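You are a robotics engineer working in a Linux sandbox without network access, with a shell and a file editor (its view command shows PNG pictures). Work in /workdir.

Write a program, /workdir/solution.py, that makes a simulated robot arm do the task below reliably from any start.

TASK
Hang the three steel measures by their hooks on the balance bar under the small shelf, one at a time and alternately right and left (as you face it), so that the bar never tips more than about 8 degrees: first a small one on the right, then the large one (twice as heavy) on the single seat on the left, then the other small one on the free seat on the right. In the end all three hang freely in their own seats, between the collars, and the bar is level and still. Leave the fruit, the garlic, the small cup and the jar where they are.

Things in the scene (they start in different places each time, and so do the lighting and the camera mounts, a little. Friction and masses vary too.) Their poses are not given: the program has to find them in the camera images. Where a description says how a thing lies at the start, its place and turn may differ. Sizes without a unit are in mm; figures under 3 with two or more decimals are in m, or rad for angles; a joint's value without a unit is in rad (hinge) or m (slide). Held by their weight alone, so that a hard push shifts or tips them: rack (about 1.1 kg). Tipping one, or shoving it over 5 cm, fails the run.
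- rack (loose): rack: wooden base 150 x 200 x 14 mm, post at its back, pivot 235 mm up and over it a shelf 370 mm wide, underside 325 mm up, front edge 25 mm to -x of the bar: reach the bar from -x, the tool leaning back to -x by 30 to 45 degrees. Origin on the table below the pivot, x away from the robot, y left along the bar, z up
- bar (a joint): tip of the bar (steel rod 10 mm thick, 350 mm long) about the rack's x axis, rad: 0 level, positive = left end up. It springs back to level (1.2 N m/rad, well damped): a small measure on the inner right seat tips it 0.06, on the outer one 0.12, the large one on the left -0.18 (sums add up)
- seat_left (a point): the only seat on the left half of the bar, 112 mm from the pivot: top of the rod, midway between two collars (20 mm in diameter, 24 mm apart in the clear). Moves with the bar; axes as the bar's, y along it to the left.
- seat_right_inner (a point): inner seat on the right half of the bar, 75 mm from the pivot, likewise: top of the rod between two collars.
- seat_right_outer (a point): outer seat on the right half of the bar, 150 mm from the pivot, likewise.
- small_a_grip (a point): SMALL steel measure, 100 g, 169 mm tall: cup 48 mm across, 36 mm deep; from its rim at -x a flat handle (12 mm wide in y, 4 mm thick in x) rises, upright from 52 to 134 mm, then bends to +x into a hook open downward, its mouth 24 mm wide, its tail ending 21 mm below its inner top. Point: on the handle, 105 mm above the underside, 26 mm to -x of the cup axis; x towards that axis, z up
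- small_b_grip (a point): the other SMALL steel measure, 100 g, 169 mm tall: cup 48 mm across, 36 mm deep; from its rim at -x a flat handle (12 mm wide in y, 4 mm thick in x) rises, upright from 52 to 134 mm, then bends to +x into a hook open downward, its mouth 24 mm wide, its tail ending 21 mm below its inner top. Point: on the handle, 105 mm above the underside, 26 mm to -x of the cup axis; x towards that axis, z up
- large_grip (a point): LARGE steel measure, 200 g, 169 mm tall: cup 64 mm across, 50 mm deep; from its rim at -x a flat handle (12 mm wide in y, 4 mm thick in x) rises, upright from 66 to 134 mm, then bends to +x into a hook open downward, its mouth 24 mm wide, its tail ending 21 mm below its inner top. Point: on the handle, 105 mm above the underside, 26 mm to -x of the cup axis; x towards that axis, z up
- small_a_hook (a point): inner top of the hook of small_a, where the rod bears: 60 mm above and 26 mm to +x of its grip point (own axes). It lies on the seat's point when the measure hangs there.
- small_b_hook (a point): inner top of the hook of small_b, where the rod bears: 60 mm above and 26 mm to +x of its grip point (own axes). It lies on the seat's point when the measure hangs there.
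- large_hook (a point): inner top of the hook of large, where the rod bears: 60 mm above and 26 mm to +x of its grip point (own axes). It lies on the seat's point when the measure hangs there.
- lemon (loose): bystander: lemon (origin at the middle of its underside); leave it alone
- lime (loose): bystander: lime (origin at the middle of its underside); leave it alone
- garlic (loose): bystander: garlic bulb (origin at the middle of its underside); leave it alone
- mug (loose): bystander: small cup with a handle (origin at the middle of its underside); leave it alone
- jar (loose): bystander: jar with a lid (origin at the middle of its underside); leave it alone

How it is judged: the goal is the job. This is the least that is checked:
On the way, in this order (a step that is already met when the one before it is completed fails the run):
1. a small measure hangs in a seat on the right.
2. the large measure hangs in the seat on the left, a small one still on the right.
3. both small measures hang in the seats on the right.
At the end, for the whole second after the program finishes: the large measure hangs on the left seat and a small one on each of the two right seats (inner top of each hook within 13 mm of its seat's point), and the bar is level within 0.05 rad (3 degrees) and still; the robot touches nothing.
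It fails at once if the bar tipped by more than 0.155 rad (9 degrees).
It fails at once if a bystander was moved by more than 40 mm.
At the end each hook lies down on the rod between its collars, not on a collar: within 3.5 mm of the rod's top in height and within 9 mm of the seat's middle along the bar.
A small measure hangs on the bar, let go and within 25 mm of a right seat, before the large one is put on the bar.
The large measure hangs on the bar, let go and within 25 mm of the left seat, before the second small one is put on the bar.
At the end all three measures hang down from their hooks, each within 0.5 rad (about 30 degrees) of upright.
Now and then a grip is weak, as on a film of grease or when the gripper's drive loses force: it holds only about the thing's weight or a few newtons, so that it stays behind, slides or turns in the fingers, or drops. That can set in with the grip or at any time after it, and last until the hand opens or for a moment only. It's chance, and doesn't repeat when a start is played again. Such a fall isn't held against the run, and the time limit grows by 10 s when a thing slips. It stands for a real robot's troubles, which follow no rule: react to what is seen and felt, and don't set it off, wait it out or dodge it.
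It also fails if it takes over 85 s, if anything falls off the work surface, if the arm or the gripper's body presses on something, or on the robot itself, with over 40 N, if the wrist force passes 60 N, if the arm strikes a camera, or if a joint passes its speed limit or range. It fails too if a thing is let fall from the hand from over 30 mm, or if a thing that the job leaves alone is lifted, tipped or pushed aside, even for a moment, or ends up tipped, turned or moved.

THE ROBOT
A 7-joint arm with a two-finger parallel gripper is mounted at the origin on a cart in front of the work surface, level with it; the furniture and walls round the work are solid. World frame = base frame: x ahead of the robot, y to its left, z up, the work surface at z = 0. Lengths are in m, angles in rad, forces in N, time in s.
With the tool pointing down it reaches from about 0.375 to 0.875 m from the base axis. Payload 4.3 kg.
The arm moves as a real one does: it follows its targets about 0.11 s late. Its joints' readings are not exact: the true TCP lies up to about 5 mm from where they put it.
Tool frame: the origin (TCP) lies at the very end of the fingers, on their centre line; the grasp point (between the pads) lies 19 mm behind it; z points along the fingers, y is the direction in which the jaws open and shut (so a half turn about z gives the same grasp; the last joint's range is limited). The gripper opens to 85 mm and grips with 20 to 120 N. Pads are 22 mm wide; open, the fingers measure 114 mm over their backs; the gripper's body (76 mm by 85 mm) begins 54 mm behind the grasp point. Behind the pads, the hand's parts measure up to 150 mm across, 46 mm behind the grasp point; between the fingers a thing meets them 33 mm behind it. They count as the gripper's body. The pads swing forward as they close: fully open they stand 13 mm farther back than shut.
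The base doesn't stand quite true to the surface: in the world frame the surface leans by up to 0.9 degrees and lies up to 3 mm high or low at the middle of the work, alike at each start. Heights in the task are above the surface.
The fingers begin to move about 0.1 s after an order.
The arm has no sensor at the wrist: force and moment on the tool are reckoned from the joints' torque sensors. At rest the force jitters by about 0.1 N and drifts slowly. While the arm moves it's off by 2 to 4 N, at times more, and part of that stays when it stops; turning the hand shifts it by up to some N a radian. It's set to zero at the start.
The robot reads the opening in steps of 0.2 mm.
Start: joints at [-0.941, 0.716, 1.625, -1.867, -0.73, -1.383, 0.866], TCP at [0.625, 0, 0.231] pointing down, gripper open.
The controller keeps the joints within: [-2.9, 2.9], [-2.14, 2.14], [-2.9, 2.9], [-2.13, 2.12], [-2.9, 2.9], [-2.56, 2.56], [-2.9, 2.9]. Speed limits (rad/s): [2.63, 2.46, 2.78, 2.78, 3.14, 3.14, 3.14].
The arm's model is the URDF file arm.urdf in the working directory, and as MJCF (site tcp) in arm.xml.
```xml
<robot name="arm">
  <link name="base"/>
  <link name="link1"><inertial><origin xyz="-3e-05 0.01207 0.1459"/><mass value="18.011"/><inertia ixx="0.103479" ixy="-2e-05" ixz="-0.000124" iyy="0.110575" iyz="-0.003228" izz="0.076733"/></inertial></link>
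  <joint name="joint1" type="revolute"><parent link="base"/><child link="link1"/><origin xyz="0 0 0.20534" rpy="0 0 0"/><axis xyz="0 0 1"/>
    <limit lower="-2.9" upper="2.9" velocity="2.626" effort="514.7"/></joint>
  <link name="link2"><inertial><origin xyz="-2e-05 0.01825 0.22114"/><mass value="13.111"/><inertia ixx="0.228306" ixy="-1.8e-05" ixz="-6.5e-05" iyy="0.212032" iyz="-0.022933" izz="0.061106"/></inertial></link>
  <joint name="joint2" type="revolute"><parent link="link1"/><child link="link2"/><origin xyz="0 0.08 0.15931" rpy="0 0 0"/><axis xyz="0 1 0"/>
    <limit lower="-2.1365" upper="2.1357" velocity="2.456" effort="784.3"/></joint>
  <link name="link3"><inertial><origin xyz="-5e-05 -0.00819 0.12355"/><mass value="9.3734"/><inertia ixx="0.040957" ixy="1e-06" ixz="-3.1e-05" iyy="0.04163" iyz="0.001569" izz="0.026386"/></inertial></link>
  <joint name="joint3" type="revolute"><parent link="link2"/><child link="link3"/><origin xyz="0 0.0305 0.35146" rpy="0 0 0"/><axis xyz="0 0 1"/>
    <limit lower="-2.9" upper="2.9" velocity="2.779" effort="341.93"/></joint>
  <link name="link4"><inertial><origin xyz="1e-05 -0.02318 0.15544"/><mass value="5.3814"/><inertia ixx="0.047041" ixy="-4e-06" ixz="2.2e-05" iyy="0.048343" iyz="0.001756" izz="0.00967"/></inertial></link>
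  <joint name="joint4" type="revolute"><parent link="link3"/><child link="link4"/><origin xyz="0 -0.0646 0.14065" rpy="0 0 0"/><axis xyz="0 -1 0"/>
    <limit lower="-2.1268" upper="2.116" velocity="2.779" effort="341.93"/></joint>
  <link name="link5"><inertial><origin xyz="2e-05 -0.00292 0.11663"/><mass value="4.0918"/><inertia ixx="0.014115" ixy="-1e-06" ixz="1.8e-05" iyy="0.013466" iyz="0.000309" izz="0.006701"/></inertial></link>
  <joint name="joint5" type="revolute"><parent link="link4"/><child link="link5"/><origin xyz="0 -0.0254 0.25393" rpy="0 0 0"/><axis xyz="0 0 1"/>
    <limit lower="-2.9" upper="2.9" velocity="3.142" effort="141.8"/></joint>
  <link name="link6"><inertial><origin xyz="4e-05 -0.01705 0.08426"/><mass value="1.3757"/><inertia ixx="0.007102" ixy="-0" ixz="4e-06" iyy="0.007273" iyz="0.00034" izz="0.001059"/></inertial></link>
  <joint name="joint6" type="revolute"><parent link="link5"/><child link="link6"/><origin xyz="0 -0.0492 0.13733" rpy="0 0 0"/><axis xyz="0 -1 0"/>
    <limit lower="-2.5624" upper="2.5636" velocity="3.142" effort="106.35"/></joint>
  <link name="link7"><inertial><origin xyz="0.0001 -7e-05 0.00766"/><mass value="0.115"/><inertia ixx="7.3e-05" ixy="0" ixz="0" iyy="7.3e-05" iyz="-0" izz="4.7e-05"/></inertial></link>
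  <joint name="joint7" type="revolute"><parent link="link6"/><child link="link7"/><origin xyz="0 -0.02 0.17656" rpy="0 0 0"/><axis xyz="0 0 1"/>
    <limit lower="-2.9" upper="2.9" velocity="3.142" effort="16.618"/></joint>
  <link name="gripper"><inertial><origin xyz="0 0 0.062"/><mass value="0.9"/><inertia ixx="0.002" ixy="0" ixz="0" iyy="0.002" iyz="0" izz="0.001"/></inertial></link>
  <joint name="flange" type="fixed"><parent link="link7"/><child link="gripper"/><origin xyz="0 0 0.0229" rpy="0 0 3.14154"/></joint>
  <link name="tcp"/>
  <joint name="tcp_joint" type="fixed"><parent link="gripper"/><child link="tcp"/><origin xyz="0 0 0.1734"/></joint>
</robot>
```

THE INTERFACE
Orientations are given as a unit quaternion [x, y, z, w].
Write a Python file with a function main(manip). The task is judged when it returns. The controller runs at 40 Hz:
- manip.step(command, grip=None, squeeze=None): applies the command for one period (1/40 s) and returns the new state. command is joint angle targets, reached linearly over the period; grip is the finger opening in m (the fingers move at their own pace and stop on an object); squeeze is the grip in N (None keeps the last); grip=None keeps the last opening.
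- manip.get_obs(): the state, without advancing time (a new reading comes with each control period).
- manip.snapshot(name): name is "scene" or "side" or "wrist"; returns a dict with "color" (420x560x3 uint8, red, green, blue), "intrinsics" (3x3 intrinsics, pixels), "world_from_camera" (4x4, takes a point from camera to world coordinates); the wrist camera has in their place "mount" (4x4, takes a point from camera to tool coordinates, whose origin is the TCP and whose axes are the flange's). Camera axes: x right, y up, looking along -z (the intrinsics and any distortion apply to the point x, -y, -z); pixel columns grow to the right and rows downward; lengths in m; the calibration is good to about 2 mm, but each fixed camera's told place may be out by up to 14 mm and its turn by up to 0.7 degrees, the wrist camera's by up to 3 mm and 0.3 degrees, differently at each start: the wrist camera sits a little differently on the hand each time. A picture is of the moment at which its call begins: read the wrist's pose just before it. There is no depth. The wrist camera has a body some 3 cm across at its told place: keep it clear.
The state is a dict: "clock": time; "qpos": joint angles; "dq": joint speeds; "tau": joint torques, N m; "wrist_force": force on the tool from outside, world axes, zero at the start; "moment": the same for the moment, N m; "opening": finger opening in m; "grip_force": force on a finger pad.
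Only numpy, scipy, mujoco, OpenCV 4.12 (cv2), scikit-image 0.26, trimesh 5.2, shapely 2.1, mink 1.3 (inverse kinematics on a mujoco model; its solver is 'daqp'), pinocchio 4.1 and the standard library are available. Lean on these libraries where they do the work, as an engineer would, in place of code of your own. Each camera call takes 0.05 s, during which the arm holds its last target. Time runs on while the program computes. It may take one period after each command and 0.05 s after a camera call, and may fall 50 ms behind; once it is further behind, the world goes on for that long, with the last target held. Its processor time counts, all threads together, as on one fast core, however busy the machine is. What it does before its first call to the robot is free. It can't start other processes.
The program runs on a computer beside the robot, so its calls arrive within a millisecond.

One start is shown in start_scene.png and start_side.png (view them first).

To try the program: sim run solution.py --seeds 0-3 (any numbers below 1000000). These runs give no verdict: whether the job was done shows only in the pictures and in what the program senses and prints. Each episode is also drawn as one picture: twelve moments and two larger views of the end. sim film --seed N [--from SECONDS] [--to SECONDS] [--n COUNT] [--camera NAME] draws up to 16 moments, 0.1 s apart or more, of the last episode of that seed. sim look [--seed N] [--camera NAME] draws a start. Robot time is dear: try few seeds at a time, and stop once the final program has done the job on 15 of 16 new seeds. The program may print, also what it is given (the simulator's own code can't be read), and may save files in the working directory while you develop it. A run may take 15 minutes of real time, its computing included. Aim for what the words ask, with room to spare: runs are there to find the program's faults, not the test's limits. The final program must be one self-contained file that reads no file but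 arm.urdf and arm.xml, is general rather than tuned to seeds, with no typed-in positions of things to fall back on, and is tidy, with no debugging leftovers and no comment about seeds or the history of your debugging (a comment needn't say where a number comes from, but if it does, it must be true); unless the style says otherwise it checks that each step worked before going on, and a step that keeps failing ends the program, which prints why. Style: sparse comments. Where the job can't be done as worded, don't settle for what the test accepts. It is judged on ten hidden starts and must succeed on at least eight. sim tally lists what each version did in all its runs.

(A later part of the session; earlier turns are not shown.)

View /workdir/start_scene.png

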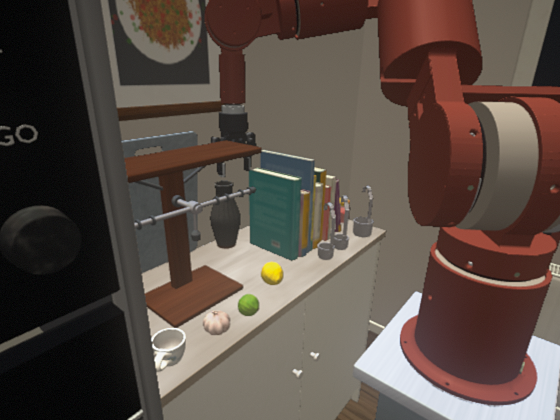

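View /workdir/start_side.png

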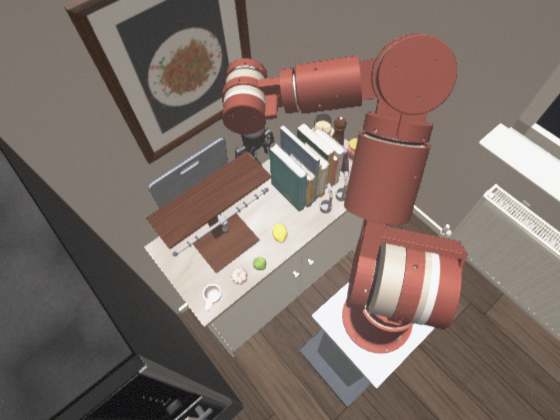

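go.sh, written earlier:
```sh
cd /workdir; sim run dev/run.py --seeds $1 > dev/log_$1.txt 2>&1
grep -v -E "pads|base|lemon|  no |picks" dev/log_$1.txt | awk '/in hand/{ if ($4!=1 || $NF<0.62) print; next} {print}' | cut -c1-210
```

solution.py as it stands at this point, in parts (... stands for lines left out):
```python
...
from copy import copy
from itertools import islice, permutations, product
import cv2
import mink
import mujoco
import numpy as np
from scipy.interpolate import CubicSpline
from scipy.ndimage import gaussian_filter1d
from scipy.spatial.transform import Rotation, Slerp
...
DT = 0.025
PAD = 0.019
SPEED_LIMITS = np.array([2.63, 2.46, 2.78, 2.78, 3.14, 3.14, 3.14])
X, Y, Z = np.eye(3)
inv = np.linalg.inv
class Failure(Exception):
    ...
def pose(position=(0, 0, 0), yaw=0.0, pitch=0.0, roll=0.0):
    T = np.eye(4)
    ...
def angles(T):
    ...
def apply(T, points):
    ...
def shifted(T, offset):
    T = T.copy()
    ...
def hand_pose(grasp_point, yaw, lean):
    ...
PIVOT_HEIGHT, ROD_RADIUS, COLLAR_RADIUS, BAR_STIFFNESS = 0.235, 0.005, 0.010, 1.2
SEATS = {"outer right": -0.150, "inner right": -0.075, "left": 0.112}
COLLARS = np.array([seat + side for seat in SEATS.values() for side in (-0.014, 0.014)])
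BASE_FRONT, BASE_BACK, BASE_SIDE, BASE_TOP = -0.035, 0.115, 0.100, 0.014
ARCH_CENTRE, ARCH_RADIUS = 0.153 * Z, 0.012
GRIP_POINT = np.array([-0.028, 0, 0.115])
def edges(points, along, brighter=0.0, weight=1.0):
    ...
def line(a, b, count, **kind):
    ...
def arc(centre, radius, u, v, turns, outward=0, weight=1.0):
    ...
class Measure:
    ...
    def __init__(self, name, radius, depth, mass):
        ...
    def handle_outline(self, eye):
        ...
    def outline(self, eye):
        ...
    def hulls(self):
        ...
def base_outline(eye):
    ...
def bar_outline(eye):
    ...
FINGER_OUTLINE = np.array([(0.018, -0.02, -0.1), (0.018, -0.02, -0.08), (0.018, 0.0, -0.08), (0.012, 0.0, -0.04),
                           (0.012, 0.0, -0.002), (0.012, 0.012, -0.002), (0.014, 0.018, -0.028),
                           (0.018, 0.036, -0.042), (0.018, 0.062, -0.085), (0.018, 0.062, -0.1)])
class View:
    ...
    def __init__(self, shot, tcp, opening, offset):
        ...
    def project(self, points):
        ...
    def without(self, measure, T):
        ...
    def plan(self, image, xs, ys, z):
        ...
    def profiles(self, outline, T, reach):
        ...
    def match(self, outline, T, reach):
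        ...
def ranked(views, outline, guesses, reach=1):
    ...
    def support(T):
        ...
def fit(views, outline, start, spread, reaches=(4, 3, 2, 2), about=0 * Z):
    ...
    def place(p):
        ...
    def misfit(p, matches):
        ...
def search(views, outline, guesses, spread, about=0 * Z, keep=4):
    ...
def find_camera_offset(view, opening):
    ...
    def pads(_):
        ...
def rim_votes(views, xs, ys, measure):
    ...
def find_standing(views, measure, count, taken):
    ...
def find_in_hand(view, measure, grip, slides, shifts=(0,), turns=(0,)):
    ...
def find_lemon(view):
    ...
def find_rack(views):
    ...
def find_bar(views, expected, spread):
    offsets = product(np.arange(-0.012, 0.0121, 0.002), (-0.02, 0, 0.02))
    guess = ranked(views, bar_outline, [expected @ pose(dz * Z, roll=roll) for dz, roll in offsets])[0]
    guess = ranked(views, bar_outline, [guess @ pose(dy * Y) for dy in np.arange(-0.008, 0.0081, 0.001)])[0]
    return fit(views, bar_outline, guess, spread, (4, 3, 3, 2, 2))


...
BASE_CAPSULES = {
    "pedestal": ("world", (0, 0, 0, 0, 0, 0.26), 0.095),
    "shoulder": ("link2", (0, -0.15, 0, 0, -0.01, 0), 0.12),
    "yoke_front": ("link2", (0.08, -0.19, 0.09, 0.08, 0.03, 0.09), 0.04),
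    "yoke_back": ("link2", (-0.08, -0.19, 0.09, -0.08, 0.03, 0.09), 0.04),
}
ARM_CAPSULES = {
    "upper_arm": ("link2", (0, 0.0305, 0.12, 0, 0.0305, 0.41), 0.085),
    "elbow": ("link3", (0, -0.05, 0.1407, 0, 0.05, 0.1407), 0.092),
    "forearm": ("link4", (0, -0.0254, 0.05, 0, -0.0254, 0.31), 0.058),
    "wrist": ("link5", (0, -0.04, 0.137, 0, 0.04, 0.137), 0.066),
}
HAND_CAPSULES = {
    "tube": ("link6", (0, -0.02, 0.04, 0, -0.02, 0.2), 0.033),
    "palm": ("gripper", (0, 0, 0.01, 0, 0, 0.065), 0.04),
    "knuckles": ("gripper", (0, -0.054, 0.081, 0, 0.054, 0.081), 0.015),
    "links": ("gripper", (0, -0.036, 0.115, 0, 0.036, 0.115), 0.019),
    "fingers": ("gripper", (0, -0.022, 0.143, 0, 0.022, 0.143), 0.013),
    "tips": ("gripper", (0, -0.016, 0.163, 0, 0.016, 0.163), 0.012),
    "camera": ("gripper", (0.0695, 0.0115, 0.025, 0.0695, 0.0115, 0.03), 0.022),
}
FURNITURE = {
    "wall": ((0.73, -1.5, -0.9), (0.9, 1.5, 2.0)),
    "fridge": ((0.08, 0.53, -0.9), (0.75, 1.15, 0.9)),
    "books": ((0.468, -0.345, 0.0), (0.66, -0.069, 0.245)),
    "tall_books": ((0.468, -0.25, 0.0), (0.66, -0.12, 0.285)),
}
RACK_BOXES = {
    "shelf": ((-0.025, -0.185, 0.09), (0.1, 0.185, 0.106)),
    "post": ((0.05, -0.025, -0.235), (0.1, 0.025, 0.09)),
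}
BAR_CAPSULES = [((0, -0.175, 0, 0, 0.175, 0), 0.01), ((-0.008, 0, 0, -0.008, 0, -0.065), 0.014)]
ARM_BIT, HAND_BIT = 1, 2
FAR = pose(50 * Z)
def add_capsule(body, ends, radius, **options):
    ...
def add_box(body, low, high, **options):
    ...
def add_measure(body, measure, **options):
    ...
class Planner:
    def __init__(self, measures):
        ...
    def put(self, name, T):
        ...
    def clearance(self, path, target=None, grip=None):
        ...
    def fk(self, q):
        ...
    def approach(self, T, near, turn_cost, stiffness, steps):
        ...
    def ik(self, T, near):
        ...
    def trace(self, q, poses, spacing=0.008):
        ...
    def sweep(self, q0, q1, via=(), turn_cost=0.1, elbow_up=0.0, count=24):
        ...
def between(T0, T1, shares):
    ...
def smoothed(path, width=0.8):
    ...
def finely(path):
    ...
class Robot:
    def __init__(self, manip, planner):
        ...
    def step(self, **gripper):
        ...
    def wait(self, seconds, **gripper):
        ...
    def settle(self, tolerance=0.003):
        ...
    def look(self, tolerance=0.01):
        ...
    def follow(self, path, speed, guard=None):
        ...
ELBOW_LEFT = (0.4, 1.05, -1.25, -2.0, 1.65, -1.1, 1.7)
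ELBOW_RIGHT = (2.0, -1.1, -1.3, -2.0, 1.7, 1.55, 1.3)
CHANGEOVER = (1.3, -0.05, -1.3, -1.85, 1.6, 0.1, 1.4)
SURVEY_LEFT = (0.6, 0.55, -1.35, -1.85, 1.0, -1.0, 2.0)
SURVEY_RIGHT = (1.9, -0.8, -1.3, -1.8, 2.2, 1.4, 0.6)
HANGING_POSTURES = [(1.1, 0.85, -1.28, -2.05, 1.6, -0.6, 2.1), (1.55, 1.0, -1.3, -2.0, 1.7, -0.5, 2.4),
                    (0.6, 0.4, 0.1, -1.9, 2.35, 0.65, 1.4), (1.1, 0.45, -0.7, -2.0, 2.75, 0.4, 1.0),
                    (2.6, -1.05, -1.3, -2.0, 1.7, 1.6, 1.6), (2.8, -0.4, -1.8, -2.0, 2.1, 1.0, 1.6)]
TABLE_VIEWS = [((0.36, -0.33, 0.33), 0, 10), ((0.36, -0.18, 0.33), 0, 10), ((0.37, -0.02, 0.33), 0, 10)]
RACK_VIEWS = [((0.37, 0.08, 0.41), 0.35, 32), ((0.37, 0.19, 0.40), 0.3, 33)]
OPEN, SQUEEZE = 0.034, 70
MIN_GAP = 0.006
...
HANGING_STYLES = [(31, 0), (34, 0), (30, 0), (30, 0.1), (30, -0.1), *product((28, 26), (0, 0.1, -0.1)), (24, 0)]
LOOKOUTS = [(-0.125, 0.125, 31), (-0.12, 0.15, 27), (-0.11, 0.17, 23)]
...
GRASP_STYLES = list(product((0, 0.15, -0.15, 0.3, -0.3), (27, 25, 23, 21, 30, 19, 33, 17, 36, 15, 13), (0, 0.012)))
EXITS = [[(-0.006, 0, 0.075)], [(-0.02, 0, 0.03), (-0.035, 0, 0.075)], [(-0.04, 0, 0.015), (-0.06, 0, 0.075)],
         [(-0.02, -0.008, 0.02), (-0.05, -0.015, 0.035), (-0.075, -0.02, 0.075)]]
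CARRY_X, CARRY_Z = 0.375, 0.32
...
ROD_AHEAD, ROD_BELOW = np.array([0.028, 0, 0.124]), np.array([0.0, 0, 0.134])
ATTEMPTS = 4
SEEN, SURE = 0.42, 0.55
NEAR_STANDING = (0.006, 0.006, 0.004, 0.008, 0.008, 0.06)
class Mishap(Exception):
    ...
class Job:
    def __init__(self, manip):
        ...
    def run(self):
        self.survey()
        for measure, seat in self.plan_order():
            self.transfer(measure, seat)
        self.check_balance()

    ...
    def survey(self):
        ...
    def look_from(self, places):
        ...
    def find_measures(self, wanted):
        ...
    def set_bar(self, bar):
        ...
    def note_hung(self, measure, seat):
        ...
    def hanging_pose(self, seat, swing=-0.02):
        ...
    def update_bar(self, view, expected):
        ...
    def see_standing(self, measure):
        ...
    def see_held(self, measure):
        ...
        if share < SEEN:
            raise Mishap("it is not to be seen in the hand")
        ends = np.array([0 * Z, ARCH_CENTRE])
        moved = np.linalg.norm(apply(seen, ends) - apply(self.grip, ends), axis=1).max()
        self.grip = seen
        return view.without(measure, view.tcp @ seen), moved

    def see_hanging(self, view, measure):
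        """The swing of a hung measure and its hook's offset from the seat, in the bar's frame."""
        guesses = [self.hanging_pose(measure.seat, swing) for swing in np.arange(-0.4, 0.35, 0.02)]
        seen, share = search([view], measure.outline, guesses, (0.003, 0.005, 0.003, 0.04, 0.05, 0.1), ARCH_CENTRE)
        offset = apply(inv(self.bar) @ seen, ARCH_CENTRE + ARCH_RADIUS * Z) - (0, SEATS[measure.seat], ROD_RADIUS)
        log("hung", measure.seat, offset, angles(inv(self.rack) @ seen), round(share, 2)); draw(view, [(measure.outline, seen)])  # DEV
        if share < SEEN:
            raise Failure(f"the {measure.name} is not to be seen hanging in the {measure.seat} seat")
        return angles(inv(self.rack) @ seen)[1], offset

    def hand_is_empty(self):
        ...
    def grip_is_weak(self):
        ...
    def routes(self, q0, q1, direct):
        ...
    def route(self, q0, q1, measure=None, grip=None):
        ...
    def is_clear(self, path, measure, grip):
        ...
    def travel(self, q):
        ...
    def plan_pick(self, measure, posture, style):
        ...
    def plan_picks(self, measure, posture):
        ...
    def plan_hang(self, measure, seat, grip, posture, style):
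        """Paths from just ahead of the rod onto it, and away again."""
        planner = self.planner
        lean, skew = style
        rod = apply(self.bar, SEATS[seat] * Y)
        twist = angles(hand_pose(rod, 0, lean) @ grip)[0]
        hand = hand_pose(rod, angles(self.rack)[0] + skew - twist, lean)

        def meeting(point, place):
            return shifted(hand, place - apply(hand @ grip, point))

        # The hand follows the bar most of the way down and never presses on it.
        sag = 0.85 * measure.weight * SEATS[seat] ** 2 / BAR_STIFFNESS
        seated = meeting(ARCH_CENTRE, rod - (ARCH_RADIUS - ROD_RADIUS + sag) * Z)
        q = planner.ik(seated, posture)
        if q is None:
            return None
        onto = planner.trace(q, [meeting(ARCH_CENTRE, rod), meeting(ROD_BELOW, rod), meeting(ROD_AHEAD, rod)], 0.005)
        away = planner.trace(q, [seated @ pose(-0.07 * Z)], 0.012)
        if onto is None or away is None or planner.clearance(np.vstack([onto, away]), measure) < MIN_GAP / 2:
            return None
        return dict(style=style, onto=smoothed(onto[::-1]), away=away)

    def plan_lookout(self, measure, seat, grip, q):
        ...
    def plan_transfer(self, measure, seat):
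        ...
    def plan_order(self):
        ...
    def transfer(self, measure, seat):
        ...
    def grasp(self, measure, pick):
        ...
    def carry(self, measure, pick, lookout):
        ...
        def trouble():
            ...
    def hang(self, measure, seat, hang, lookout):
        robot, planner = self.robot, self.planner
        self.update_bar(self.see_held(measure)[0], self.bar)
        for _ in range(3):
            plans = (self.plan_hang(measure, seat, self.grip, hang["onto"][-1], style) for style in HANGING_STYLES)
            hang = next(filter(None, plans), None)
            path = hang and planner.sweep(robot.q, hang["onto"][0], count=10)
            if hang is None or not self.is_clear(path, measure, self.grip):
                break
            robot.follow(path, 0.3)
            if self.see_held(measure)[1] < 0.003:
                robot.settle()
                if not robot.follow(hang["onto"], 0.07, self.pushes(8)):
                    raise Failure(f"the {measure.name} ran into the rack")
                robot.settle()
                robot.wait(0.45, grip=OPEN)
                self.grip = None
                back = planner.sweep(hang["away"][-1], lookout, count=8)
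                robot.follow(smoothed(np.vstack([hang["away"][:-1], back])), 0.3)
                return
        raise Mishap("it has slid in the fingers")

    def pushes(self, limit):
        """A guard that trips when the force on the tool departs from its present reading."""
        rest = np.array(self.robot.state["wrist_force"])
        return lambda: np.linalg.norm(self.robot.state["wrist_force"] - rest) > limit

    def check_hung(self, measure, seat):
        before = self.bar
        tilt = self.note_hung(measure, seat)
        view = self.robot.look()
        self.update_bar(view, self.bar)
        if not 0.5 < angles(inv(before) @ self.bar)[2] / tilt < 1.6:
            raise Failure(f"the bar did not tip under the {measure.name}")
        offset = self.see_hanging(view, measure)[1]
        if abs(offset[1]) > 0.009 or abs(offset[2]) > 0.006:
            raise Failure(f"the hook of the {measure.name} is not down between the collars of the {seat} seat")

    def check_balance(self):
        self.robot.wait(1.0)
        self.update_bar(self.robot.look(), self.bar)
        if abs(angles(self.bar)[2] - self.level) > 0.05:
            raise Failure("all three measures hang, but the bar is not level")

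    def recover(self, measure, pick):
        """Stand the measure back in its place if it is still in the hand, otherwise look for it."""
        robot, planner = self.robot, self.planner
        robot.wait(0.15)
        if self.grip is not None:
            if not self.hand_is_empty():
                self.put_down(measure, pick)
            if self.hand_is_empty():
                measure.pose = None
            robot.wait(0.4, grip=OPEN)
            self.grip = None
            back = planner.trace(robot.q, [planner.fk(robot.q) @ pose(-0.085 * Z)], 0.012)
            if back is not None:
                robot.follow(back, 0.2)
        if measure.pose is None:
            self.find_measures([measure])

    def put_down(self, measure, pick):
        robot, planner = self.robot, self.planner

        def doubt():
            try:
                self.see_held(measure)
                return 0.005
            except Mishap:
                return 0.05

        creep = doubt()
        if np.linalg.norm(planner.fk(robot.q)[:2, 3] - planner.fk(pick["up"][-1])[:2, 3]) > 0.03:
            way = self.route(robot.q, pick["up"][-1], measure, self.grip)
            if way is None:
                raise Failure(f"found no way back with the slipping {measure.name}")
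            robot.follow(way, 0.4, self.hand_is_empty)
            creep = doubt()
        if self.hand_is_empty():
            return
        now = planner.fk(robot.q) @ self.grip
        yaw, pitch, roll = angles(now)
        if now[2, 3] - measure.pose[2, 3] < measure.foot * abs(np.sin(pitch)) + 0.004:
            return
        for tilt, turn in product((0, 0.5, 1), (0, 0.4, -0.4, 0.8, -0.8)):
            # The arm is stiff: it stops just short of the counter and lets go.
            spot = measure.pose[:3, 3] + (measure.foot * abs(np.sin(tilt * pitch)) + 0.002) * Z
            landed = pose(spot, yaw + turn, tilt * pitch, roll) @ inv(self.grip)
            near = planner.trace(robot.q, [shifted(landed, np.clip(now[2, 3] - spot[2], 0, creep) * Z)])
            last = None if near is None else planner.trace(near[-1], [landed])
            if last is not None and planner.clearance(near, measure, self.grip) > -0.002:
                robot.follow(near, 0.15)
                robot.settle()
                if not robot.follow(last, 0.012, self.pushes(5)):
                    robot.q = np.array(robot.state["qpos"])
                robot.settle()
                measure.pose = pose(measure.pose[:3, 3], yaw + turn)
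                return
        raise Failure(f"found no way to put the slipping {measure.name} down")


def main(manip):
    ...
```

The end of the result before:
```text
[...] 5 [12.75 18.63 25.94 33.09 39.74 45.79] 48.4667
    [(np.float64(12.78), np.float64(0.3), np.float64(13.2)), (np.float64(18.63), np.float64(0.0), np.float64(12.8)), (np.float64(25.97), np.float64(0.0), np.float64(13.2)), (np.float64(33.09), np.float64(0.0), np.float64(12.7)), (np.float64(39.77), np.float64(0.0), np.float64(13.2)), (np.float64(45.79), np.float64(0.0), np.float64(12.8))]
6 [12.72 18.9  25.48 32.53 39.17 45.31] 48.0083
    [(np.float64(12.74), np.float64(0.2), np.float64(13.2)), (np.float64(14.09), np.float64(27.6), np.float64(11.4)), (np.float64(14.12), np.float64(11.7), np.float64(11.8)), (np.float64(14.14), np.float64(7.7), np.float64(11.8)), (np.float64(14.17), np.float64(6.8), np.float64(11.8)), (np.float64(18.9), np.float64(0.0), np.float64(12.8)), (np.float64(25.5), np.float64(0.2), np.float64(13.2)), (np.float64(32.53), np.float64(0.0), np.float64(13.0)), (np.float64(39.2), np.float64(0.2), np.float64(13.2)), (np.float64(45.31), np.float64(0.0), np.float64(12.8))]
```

```bash
cd /workdir && cp solution.py dev/src.py && python - <<'E'
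p='dev/src.py'; s=open(p).read()
def rep(a,b):
    global s
    assert s.count(a)==1,(s.count(a),a)
    s=s.replace(a,b)
rep('''        seated = meeting(ARCH_CENTRE, rod - (ARCH_RADIUS - ROD_RADIUS + sag) * Z)
''','''        goal = rod - (ARCH_RADIUS - ROD_RADIUS + sag) * Z
        seated = meeting(ARCH_CENTRE, goal)
''')
rep('''return dict(style=style, onto=smoothed(onto[::-1]), away=away)''','''return dict(goal=goal, onto=smoothed(onto[::-1]), away=away)''')
a=s.index('            if self.see_held(measure)[1] < 0.003:\n                robot.settle()')
b=s.index('    def pushes(self, limit):')
s=s[:a]+'''            if self.see_held(measure)[1] < 0.003 and self.hook_on(measure, hang):
                robot.settle()
                robot.wait(0.45, grip=OPEN)
                self.grip = None
                back = planner.sweep(hang["away"][-1], lookout, count=8)
                robot.follow(smoothed(np.vstack([robot.q, hang["away"][1:-1], back])), 0.3)
                return
        raise Mishap("it has slid in the fingers")

    def hook_on(self, measure, hang):
        """Pass the hook over the rod and lower it; False if it slipped while still short of the rod."""
        robot, planner = self.robot, self.planner
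        robot.settle()
        pushes, firm = self.pushes(8), not self.grip_is_weak()

        def rest_of_way():
            return hang["goal"] - apply(planner.fk(robot.q) @ self.grip, ARCH_CENTRE)

        if robot.follow(hang["onto"], 0.07, lambda: pushes() or (firm and self.grip_is_weak())):
            return True
        if pushes():
            raise Failure(f"the {measure.name} ran into the rack")
        over_rod = np.linalg.norm(rest_of_way()[:2]) < ARCH_RADIUS
        robot.wait(0.15)
        if over_rod and self.hand_is_empty():
            return True
        self.see_held(measure)
        if over_rod:
            here, way = planner.fk(robot.q), rest_of_way()
            path = planner.trace(robot.q, [shifted(here, way * (1, 1, 0.3)), shifted(here, way)], 0.005)
            if path is None or not robot.follow(path, 0.05, pushes):
                raise Failure(f"the {measure.name} slipped and could not be lowered onto the rod")
        return over_rod

'''+s[b:]
a=s.index('    def check_hung(self, measure, seat):')
b=s.index('    def recover(self, measure, pick):')
s=s[:a]+'''    def insist(self, check):
        """Give a check three tries, since the bar and the measures may still be moving."""
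        for _ in range(2):
            try:
                return check()
            except Failure:
                self.robot.wait(0.5)
        return check()

    def check_hung(self, measure, seat):
        before = self.bar
        tilt = self.note_hung(measure, seat)
        expected = self.bar

        def check():
            view = self.robot.look()
            self.update_bar(view, expected)
            if not 0.5 < angles(inv(before) @ self.bar)[2] / tilt < 1.6:
                raise Failure(f"the bar did not tip under the {measure.name}")
            _, along, up = self.hook_offset(view, measure)
            if abs(along) > 0.009 or abs(up) > 0.006:
                raise Failure(f"the hook of the {measure.name} is not down between the collars of the {seat} seat")
            print(f"The {measure.name} hangs in the {seat} seat, {1000 * abs(along):.0f} mm from its middle; "
                  f"the bar tips {np.degrees(self.tilt()):.1f} degrees.")

        self.insist(check)

    def check_balance(self):
        self.robot.wait(1.0)
        self.update_bar(self.robot.look(), self.bar)
        if abs(self.tilt()) > 0.05:
            raise Failure("all three measures hang, but the bar is not level")

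    def tilt(self):
        return angles(self.bar)[2] - self.level

'''+s[b:]
rep('''        self.check_balance()
''','''        self.insist(self.check_balance)
''')
rep('''    def see_hanging(self, view, measure):
        """The swing of a hung measure and its hook's offset from the seat, in the bar's frame."""''','''    def hook_offset(self, view, measure):
        """Offset of a hung measure's hook from its seat, in the bar's frame."""''')
rep('''        return angles(inv(self.rack) @ seen)[1], offset
''','''        return offset
''')
rep('(-0.02, 0, 0.02))\n    guess','(-0.04, -0.02, 0, 0.02, 0.04))\n    guess')
open(p,'w').write(s)
E
cat > dev/mk.sh <<'E'
cd /workdir
cat dev/src.py dev/tail.py $1 > dev/run.py
grep -v '# DEV' dev/src.py > solution.py
python -m py_compile solution.py dev/run.py
E
cat > dev/inject.py <<'E'

# Fake weak-grip readings, to exercise the recovery paths.
_weak=Job.grip_is_weak; _done=set(); _hook=Job.hook_on; _carry=Job.carry
def carry(self,m,p,l):
    self._m=m; self._hang=None; return _carry(self,m,p,l)
def hook_on(self,m,h):
    self._hang=h; return _hook(self,m,h)
def weak(self):
    n=sum(m.seat is not None for m in self.measures)
    T=self.planner.fk(self.robot.q)@self.grip
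    if self._hang is None:
        if n in(0,1) and ('low',n) not in _done and T[2,3]>self._m.pose[2,3]+(0.06 if n==0 else 0.03):
            _done.add(('low',n));log('INJECT low');return True
    else:
        d=self._hang['goal']-apply(T,ARCH_CENTRE)
        if n==0 and 'ahead' not in _done and np.linalg.norm(d[:2])<0.018:
            _done.add('ahead');log('INJECT ahead');return True
        if n==2 and 'over' not in _done and np.linalg.norm(d[:2])<0.005:
            _done.add('over');log('INJECT over');return True
    return _weak(self)
Job.grip_is_weak=weak;Job.hook_on=hook_on;Job.carry=carry
E
sh dev/mk.sh dev/inject.py && sh dev/go.sh 20
```

```text
seed 20: ran (65.1 s, 1.62 s of it while the program computed)
  peaks (forces smoothed over 0.04 s; joint_speed as a share of its limit): {'wrist_N': 22.43, 'joint_speed': 0.6}
  printed:
      6.8 standing large measure [ 0.419  -0.1523  0.0051 -0.9286] 0.70 0.18 0.37
      7.0 standing small measure 1 [ 0.4159 -0.2819  0.0061 -0.7065] 0.77 0.27 [ 0.4099 -0.3629  0.0077 -0.8013] 0.65 0.27
      9.2 bar [0.5333 0.2918 0.2422 0.1787 0.0063 0.0158] 0.8178571428571428 rel [-0.0022 -0.      0.2411 -0.0003  0.      0.0145]
      9.3 plan small measure 1 outer right pick (0, 27, 0.012) [ 0.21  1.15 -1.28 -2.07  1.83 -0.94  1.83] hang (31, 0) [ 1.01  0.92 -1.12 -1.9   1.57 -0.7   2.  ]
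      9.4 plan large measure left pick (0, 27, 0) [ 2.42 -1.14 -1.41 -2.09  1.67  1.81  2.29] hang (31, 0) [ 0.59  0.45  0.19 -1.89  2.28  0.48  1.27]
      9.5 plan small measure 2 inner right pick (0, 27, 0) [ 0.02  1.18 -1.25 -1.97  1.82 -0.95  1.85] hang (31, 0) [ 1.19  0.92 -1.1  -1.86  1.44 -0.59  2.3 ]
      9.6 plan small measure 1 outer right pick (0, 27, 0.012) [ 0.21  1.15 -1.28 -2.07  1.83 -0.94  1.83] hang (31, 0) [ 1.01  0.92 -1.12 -1.9   1.57 -0.7   2.  ]
     11.5 pregrasp [ 0.4162 -0.2833  0.005  -0.7183 -0.0071 -0.0033] 0.81 rel [ 0.0011 -0.001  -0.0012 -0.0117  0.0047  0.    ]
     13.1 in hand 11 [-0.0004 -0.0003  0.0005  0.0218  0.0109 -0.0015] hook [ 0.0013 -0.      0.0005] 0.8
     14.1 INJECT low
    small measure 1: the grip gave way; trying again
     14.1 mishap
     17.6 plan small measure 1 outer right pick (0, 27, 0) [ 0.18  1.17 -1.26 -2.07  1.85 -0.94  1.8 ] hang (31, 0) [ 0.99  0.92 -1.1  -1.91  1.61 -0.68  1.96]
     18.2 pregrasp [ 0.4172 -0.2837  0.0033 -0.713   0.0008 -0.0019] 0.82 rel [ 0.001   0.0004 -0.0017 -0.0153  0.0008 -0.0019]
     19.8 in hand 11 [-0.0012 -0.0006  0.002   0.0106  0.009  -0.0026] hook [ 0.0002 -0.0002  0.002 ] 0.81
     22.8 bar [0.5325 0.2915 0.242  0.178  0.0063 0.0138] 0.81 rel [-0.0009 -0.0001 -0.0001 -0.0006 -0.     -0.002 ]
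     24.5 INJECT ahead
     28.9 bar [0.5328 0.2916 0.2418 0.178  0.0063 0.1262] 0.68 rel [ 0.0003 -0.0001 -0.0002 -0.0001 -0.     -0.0102]
     28.9 hung outer right [-0.0004 -0.0042 -0.0009] [-0.0658 -0.0128  0.0331] 0.82
    The small measure 1 hangs in the outer right seat, 4 mm from its middle; the bar tips 6.3 degrees.
     29.0 plan large measure left pick (0, 27, 0) [ 2.42 -1.14 -1.41 -2.09  1.67  1.81  2.29] hang (31, 0) [ 0.59  0.45  0.18 -1.89  2.28  0.48  1.28]
     32.3 pregrasp [ 0.4136 -0.1526  0.0002 -0.9254 -0.003  -0.0114] 0.72 rel [-0.003  -0.0044 -0.0049  0.0033  0.0021 -0.0077]
     33.9 in hand 11 [-0.0003 -0.0003 -0.0001 -0.0019  0.0085 -0.0056] hook [ 0.001   0.0006 -0.0001] 0.72
     34.8 INJECT low
    large measure: the grip gave way; trying again
     34.8 mishap
     38.2 plan large measure left pick (0.15, 27, 0) [ 2.51 -1.15 -1.47 -2.    1.72  1.87  2.51] hang (31, 0) [ 0.48  0.42  0.26 -1.95  2.28  0.38  1.1 ]
     38.9 pregrasp [ 0.4145 -0.1537 -0.0016 -1.3198 -0.0002 -0.0135] 0.76 rel [ 0.0013  0.0005 -0.0018  0.0117 -0.0002 -0.0135]
     40.5 in hand 11 [-0.0009 -0.0006  0.0011 -0.0023  0.0069 -0.0063] hook [0.0001 0.0003 0.0011] 0.71
     43.9 bar [0.5331 0.2915 0.2433 0.1756 0.0066 0.1223] 0.76 rel [ 0.0002  0.0001  0.0015 -0.0024 -0.     -0.0039]
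     49.1 bar [ 0.5336  0.2911  0.2429  0.1747  0.0065 -0.0436] 0.77 rel [ 0.0004 -0.0005 -0.0005 -0.0008  0.      0.0172]
     49.1 hung left [-0.0001 -0.0005 -0.002 ] [ 0.0117 -0.0075 -0.0139] 0.86
    The large measure hangs in the left seat, 1 mm from its middle; the bar tips -3.4 degrees.
     49.2 plan small measure 2 inner right pick (0, 27, 0) [ 0.02  1.18 -1.25 -1.97  1.82 -0.95  1.85] hang (31, 0) [ 1.19  0.92 -1.1  -1.86  1.44 -0.59  2.31]
     52.5 pregrasp [ 0.4102 -0.3653  0.0053 -0.7991 -0.0054 -0.0014] 0.82 rel [ 0.002  -0.0015 -0.0024  0.0021  0.0026 -0.0036]
     54.1 in hand 11 [-0.0007 -0.0004  0.0012  0.0228  0.0104 -0.0049] hook [0.0008 0.0004 0.0012] 0.77
     57.5 bar [ 0.532   0.2916  0.2421  0.1766  0.0066 -0.0354] 0.77 rel [-0.0015  0.0008 -0.0008  0.0019 -0.      0.0082]
     59.3 INJECT over
     62.5 bar [0.5319 0.2917 0.2421 0.1767 0.0066 0.0157] 0.75 rel [-0.      0.0001  0.0001  0.0001  0.     -0.0103]
     62.5 hung inner right [ 0.0005 -0.0019 -0.0012] [-0.0559 -0.0297  0.0152] 0.82
    The small measure 2 hangs in the inner right seat, 2 mm from its middle; the bar tips -0.0 degrees.
     63.6 bar [0.5318 0.2918 0.2422 0.1752 0.0066 0.0132] 0.78 rel [-0.0001  0.0001  0.     -0.0015 -0.     -0.0025]
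    All three measures hang in their seats and the bar is level.
     63.6 end
    low force []
    saved 7
seed 20 drawn, picture: /workdir/pics/film_14_20.png
1 run
```

```bash
cd /workdir && python - <<'E'
import sys;sys.path.insert(0,'.')
import pickle,numpy as np,cv2
import solution as S
d=pickle.load(open('dev/ep/7.pkl','rb'))
pl=S.Planner([])
xs,ys=np.arange(0.72,0.25,-0.001),np.arange(0.55,-0.65,-0.001)
out=[]
for i in (1,3,4):
    st,sh=d['shots'][i]
    v=S.View(sh,pl.fk(st['qpos']),st['opening'],0)
    im=np.uint8(v.plan(v.image,xs,ys,0.004))[:,:,::-1].copy()
    for x in np.arange(.3,.71,.1):
        r=int((0.72-x)*1000);cv2.line(im,(0,r),(1200,r),(0,0,255),1);cv2.putText(im,'%.1f'%x,(0,r),0,.5,(0,0,255))
    for y in np.arange(-.6,.51,.1):
        c=int((0.55-y)*1000);cv2.line(im,(c,0),(c,470),(0,0,255),1);cv2.putText(im,'%.1f'%y,(c,15),0,.5,(0,0,255))
    out.append(im)
cv2.imwrite('dev/t.png',np.vstack(out))
tr=d['trace']
for q,s in tr:
    if 20.3<s['clock']<22.9 and round(s['clock']/.025)%6==0: print(round(s['clock'],2),pl.fk(s['qpos'])[:3,3].round(3))
E
```

View /workdir/dev/t.png

```text
20.56 [ 0.403 -0.272  0.115]
20.71 [ 0.4   -0.27   0.118]
20.86 [ 0.397 -0.27   0.146]
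21.01 [ 0.392 -0.271  0.198]
21.16 [ 0.385 -0.27   0.259]
21.31 [ 0.377 -0.253  0.312]
21.46 [ 0.382 -0.197  0.332]
21.61 [ 0.382 -0.132  0.33 ]
21.76 [ 0.382 -0.072  0.334]
21.91 [ 0.381 -0.013  0.338]
22.06 [0.378 0.045 0.34 ]
22.21 [0.379 0.104 0.346]
22.36 [0.391 0.155 0.351]
22.51 [0.423 0.174 0.351]
22.66 [0.437 0.17  0.351]
```

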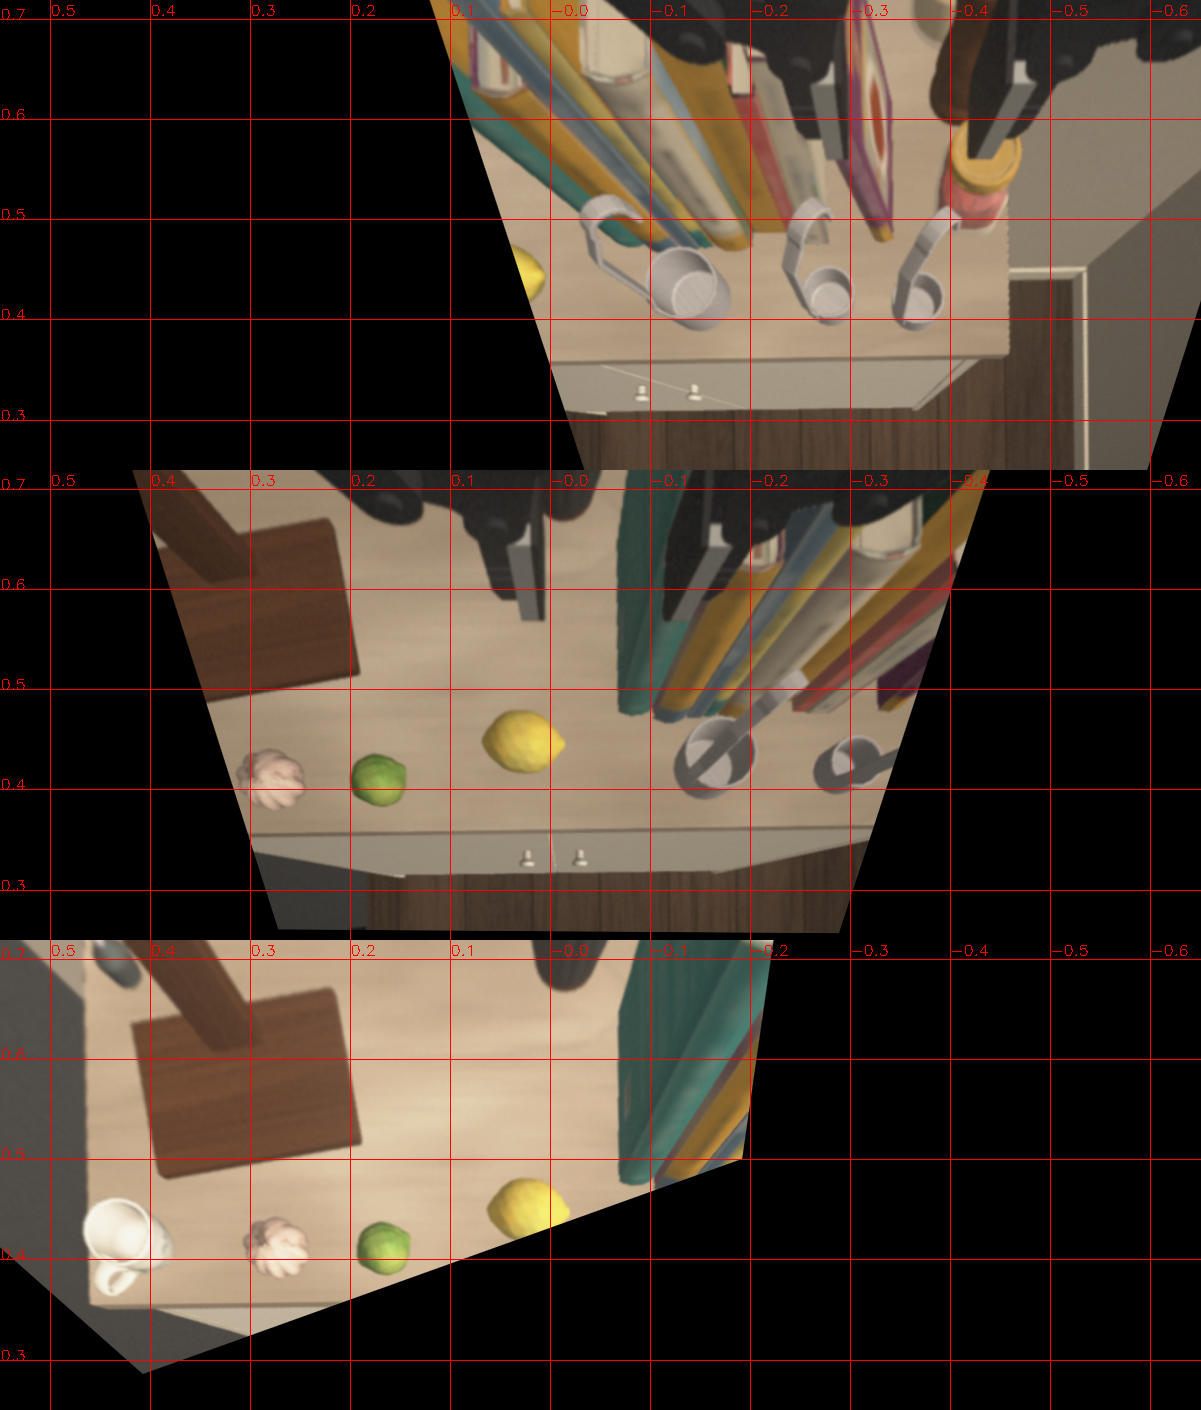

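```bash
cd /workdir && python - <<'E'
p='dev/src.py'; s=open(p).read()
def rep(a,b):
    global s
    assert s.count(a)==1,(s.count(a),a)
    s=s.replace(a,b)
rep('''        for tilt, turn in product((0, 0.5, 1), (0, 0.4, -0.4, 0.8, -0.8)):''','''        for tilt, turn in product((0.02, pitch / 2, pitch), (0, 0.2, -0.2, 0.4, -0.4, 0.8, -0.8)):''')
rep("abs(np.sin(tilt * pitch)) + 0.002","abs(np.sin(tilt)) + 0.002")
rep("pose(spot, yaw + turn, tilt * pitch, roll)","pose(spot, yaw + turn, tilt, roll)")
open(p,'w').write(s)
E
sh dev/mk.sh; python -m pyflakes solution.py 2>&1 | head; grep -n -E "DEV|log\(|draw\(|TRACE|SHOTS|MANIP|\.why" solution.py; awk 'length>122' solution.py | wc -l
python - <<'E'
import ast,re
s=open('/workdir/solution.py').read();t=ast.parse(s)
names=set()
for n in ast.walk(t):
    if isinstance(n,(ast.FunctionDef,ast.ClassDef)):names.add(n.name)
    if isinstance(n,ast.Name) and isinstance(n.ctx,ast.Store):names.add(n.id)
    if isinstance(n,ast.Attribute) and isinstance(n.ctx,ast.Store):names.add(n.attr)
    if isinstance(n,ast.arg):names.add(n.arg)
print([n for n in names if len(re.findall(r'\b'+n+r'\b',s))<2])
E
sim run solution.py --seeds 100-103
```

```text
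0
['main']
seed 100: ran (41.13 s, 0.97 s of it while the program computed)
  peaks (forces smoothed over 0.04 s; joint_speed as a share of its limit): {'wrist_N': 18.44, 'joint_speed': 0.59}
  printed:
    The small measure 2 hangs in the outer right seat, 4 mm from its middle; the bar tips 6.7 degrees.
    large measure: the grip gave way; trying again
    large measure: it has slid in the fingers; trying again
    Stopped: found no clear way for the empty hand
seed 101: ran (47.71 s, 0.83 s of it while the program computed)
  peaks (forces smoothed over 0.04 s; joint_speed as a share of its limit): {'wrist_N': 13.18, 'joint_speed': 0.61}
  printed:
    The small measure 2 hangs in the outer right seat, 5 mm from its middle; the bar tips 7.1 degrees.
    The large measure hangs in the left seat, 0 mm from its middle; the bar tips -3.3 degrees.
    The small measure 1 hangs in the inner right seat, 1 mm from its middle; the bar tips -0.9 degrees.
    All three measures hang in their seats and the bar is level.
seed 102: ran (47.75 s, 0.8 s of it while the program computed)
  peaks (forces smoothed over 0.04 s; joint_speed as a share of its limit): {'wrist_N': 11.55, 'joint_speed': 0.59}
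  printed:
    The small measure 2 hangs in the outer right seat, 5 mm from its middle; the bar tips 6.7 degrees.
    large measure: the planned grasp is out of reach; trying again
    The large measure hangs in the left seat, 1 mm from its middle; the bar tips -3.4 degrees.
    The small measure 1 hangs in the inner right seat, 0 mm from its middle; the bar tips -0.5 degrees.
    All three measures hang in their seats and the bar is level.
seed 103: ran (48.03 s, 0.81 s of it while the program computed)
  peaks (forces smoothed over 0.04 s; joint_speed as a share of its limit): {'wrist_N': 10.03, 'joint_speed': 0.57}
  printed:
    The small measure 1 hangs in the outer right seat, 5 mm from its middle; the bar tips 6.8 degrees.
    The large measure hangs in the left seat, 0 mm from its middle; the bar tips -2.2 degrees.
    The small measure 2 hangs in the inner right seat, 1 mm from its middle; the bar tips 0.1 degrees.
    All three measures hang in their seats and the bar is level.
seed 100 drawn, picture: /workdir/pics/film_18_100.png
seed 101 drawn, picture: /workdir/pics/film_18_101.png
seed 102 drawn, picture: /workdir/pics/film_18_102.png
seed 103 drawn, picture: /workdir/pics/film_18_103.png
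4 run
```

```bash
cd /workdir && sim film --seed 100 --from 23 --to 41 --n 16 --camera wrist; sim film --seed 100 --from 23 --to 41 --n 16 --camera scene; ls -t pics | head -3
```

View /workdir/pics/film_18_100.png

```text
picture: /workdir/pics/part_1_100.png
picture: /workdir/pics/part_2_100.png
part_2_100.png
part_1_100.png
film_18_103.png
```

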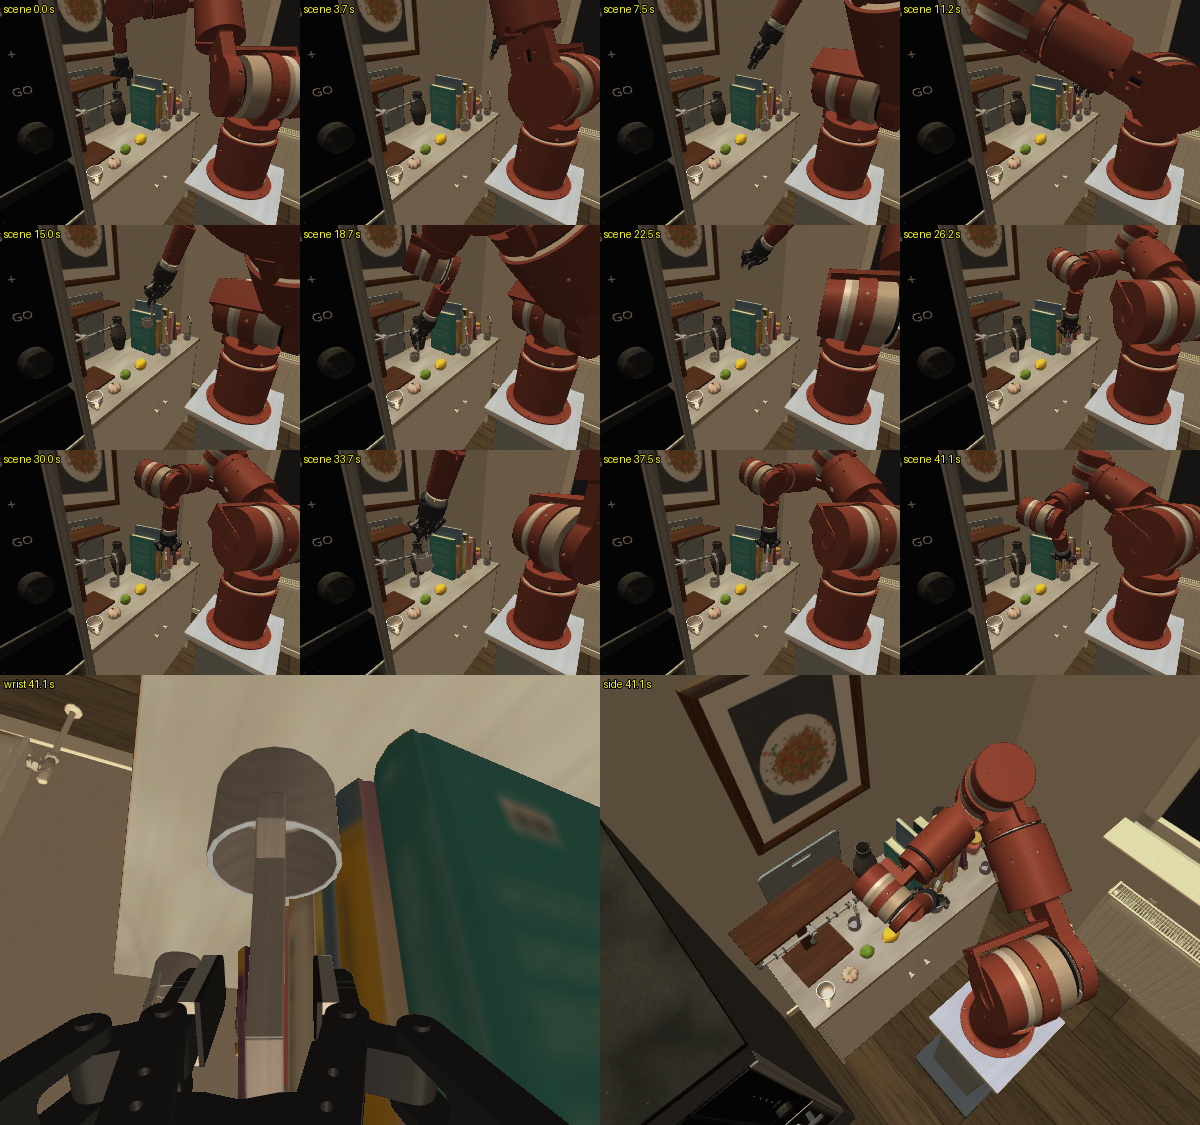

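View /workdir/pics/part_1_100.png

View /workdir/pics/part_2_100.png

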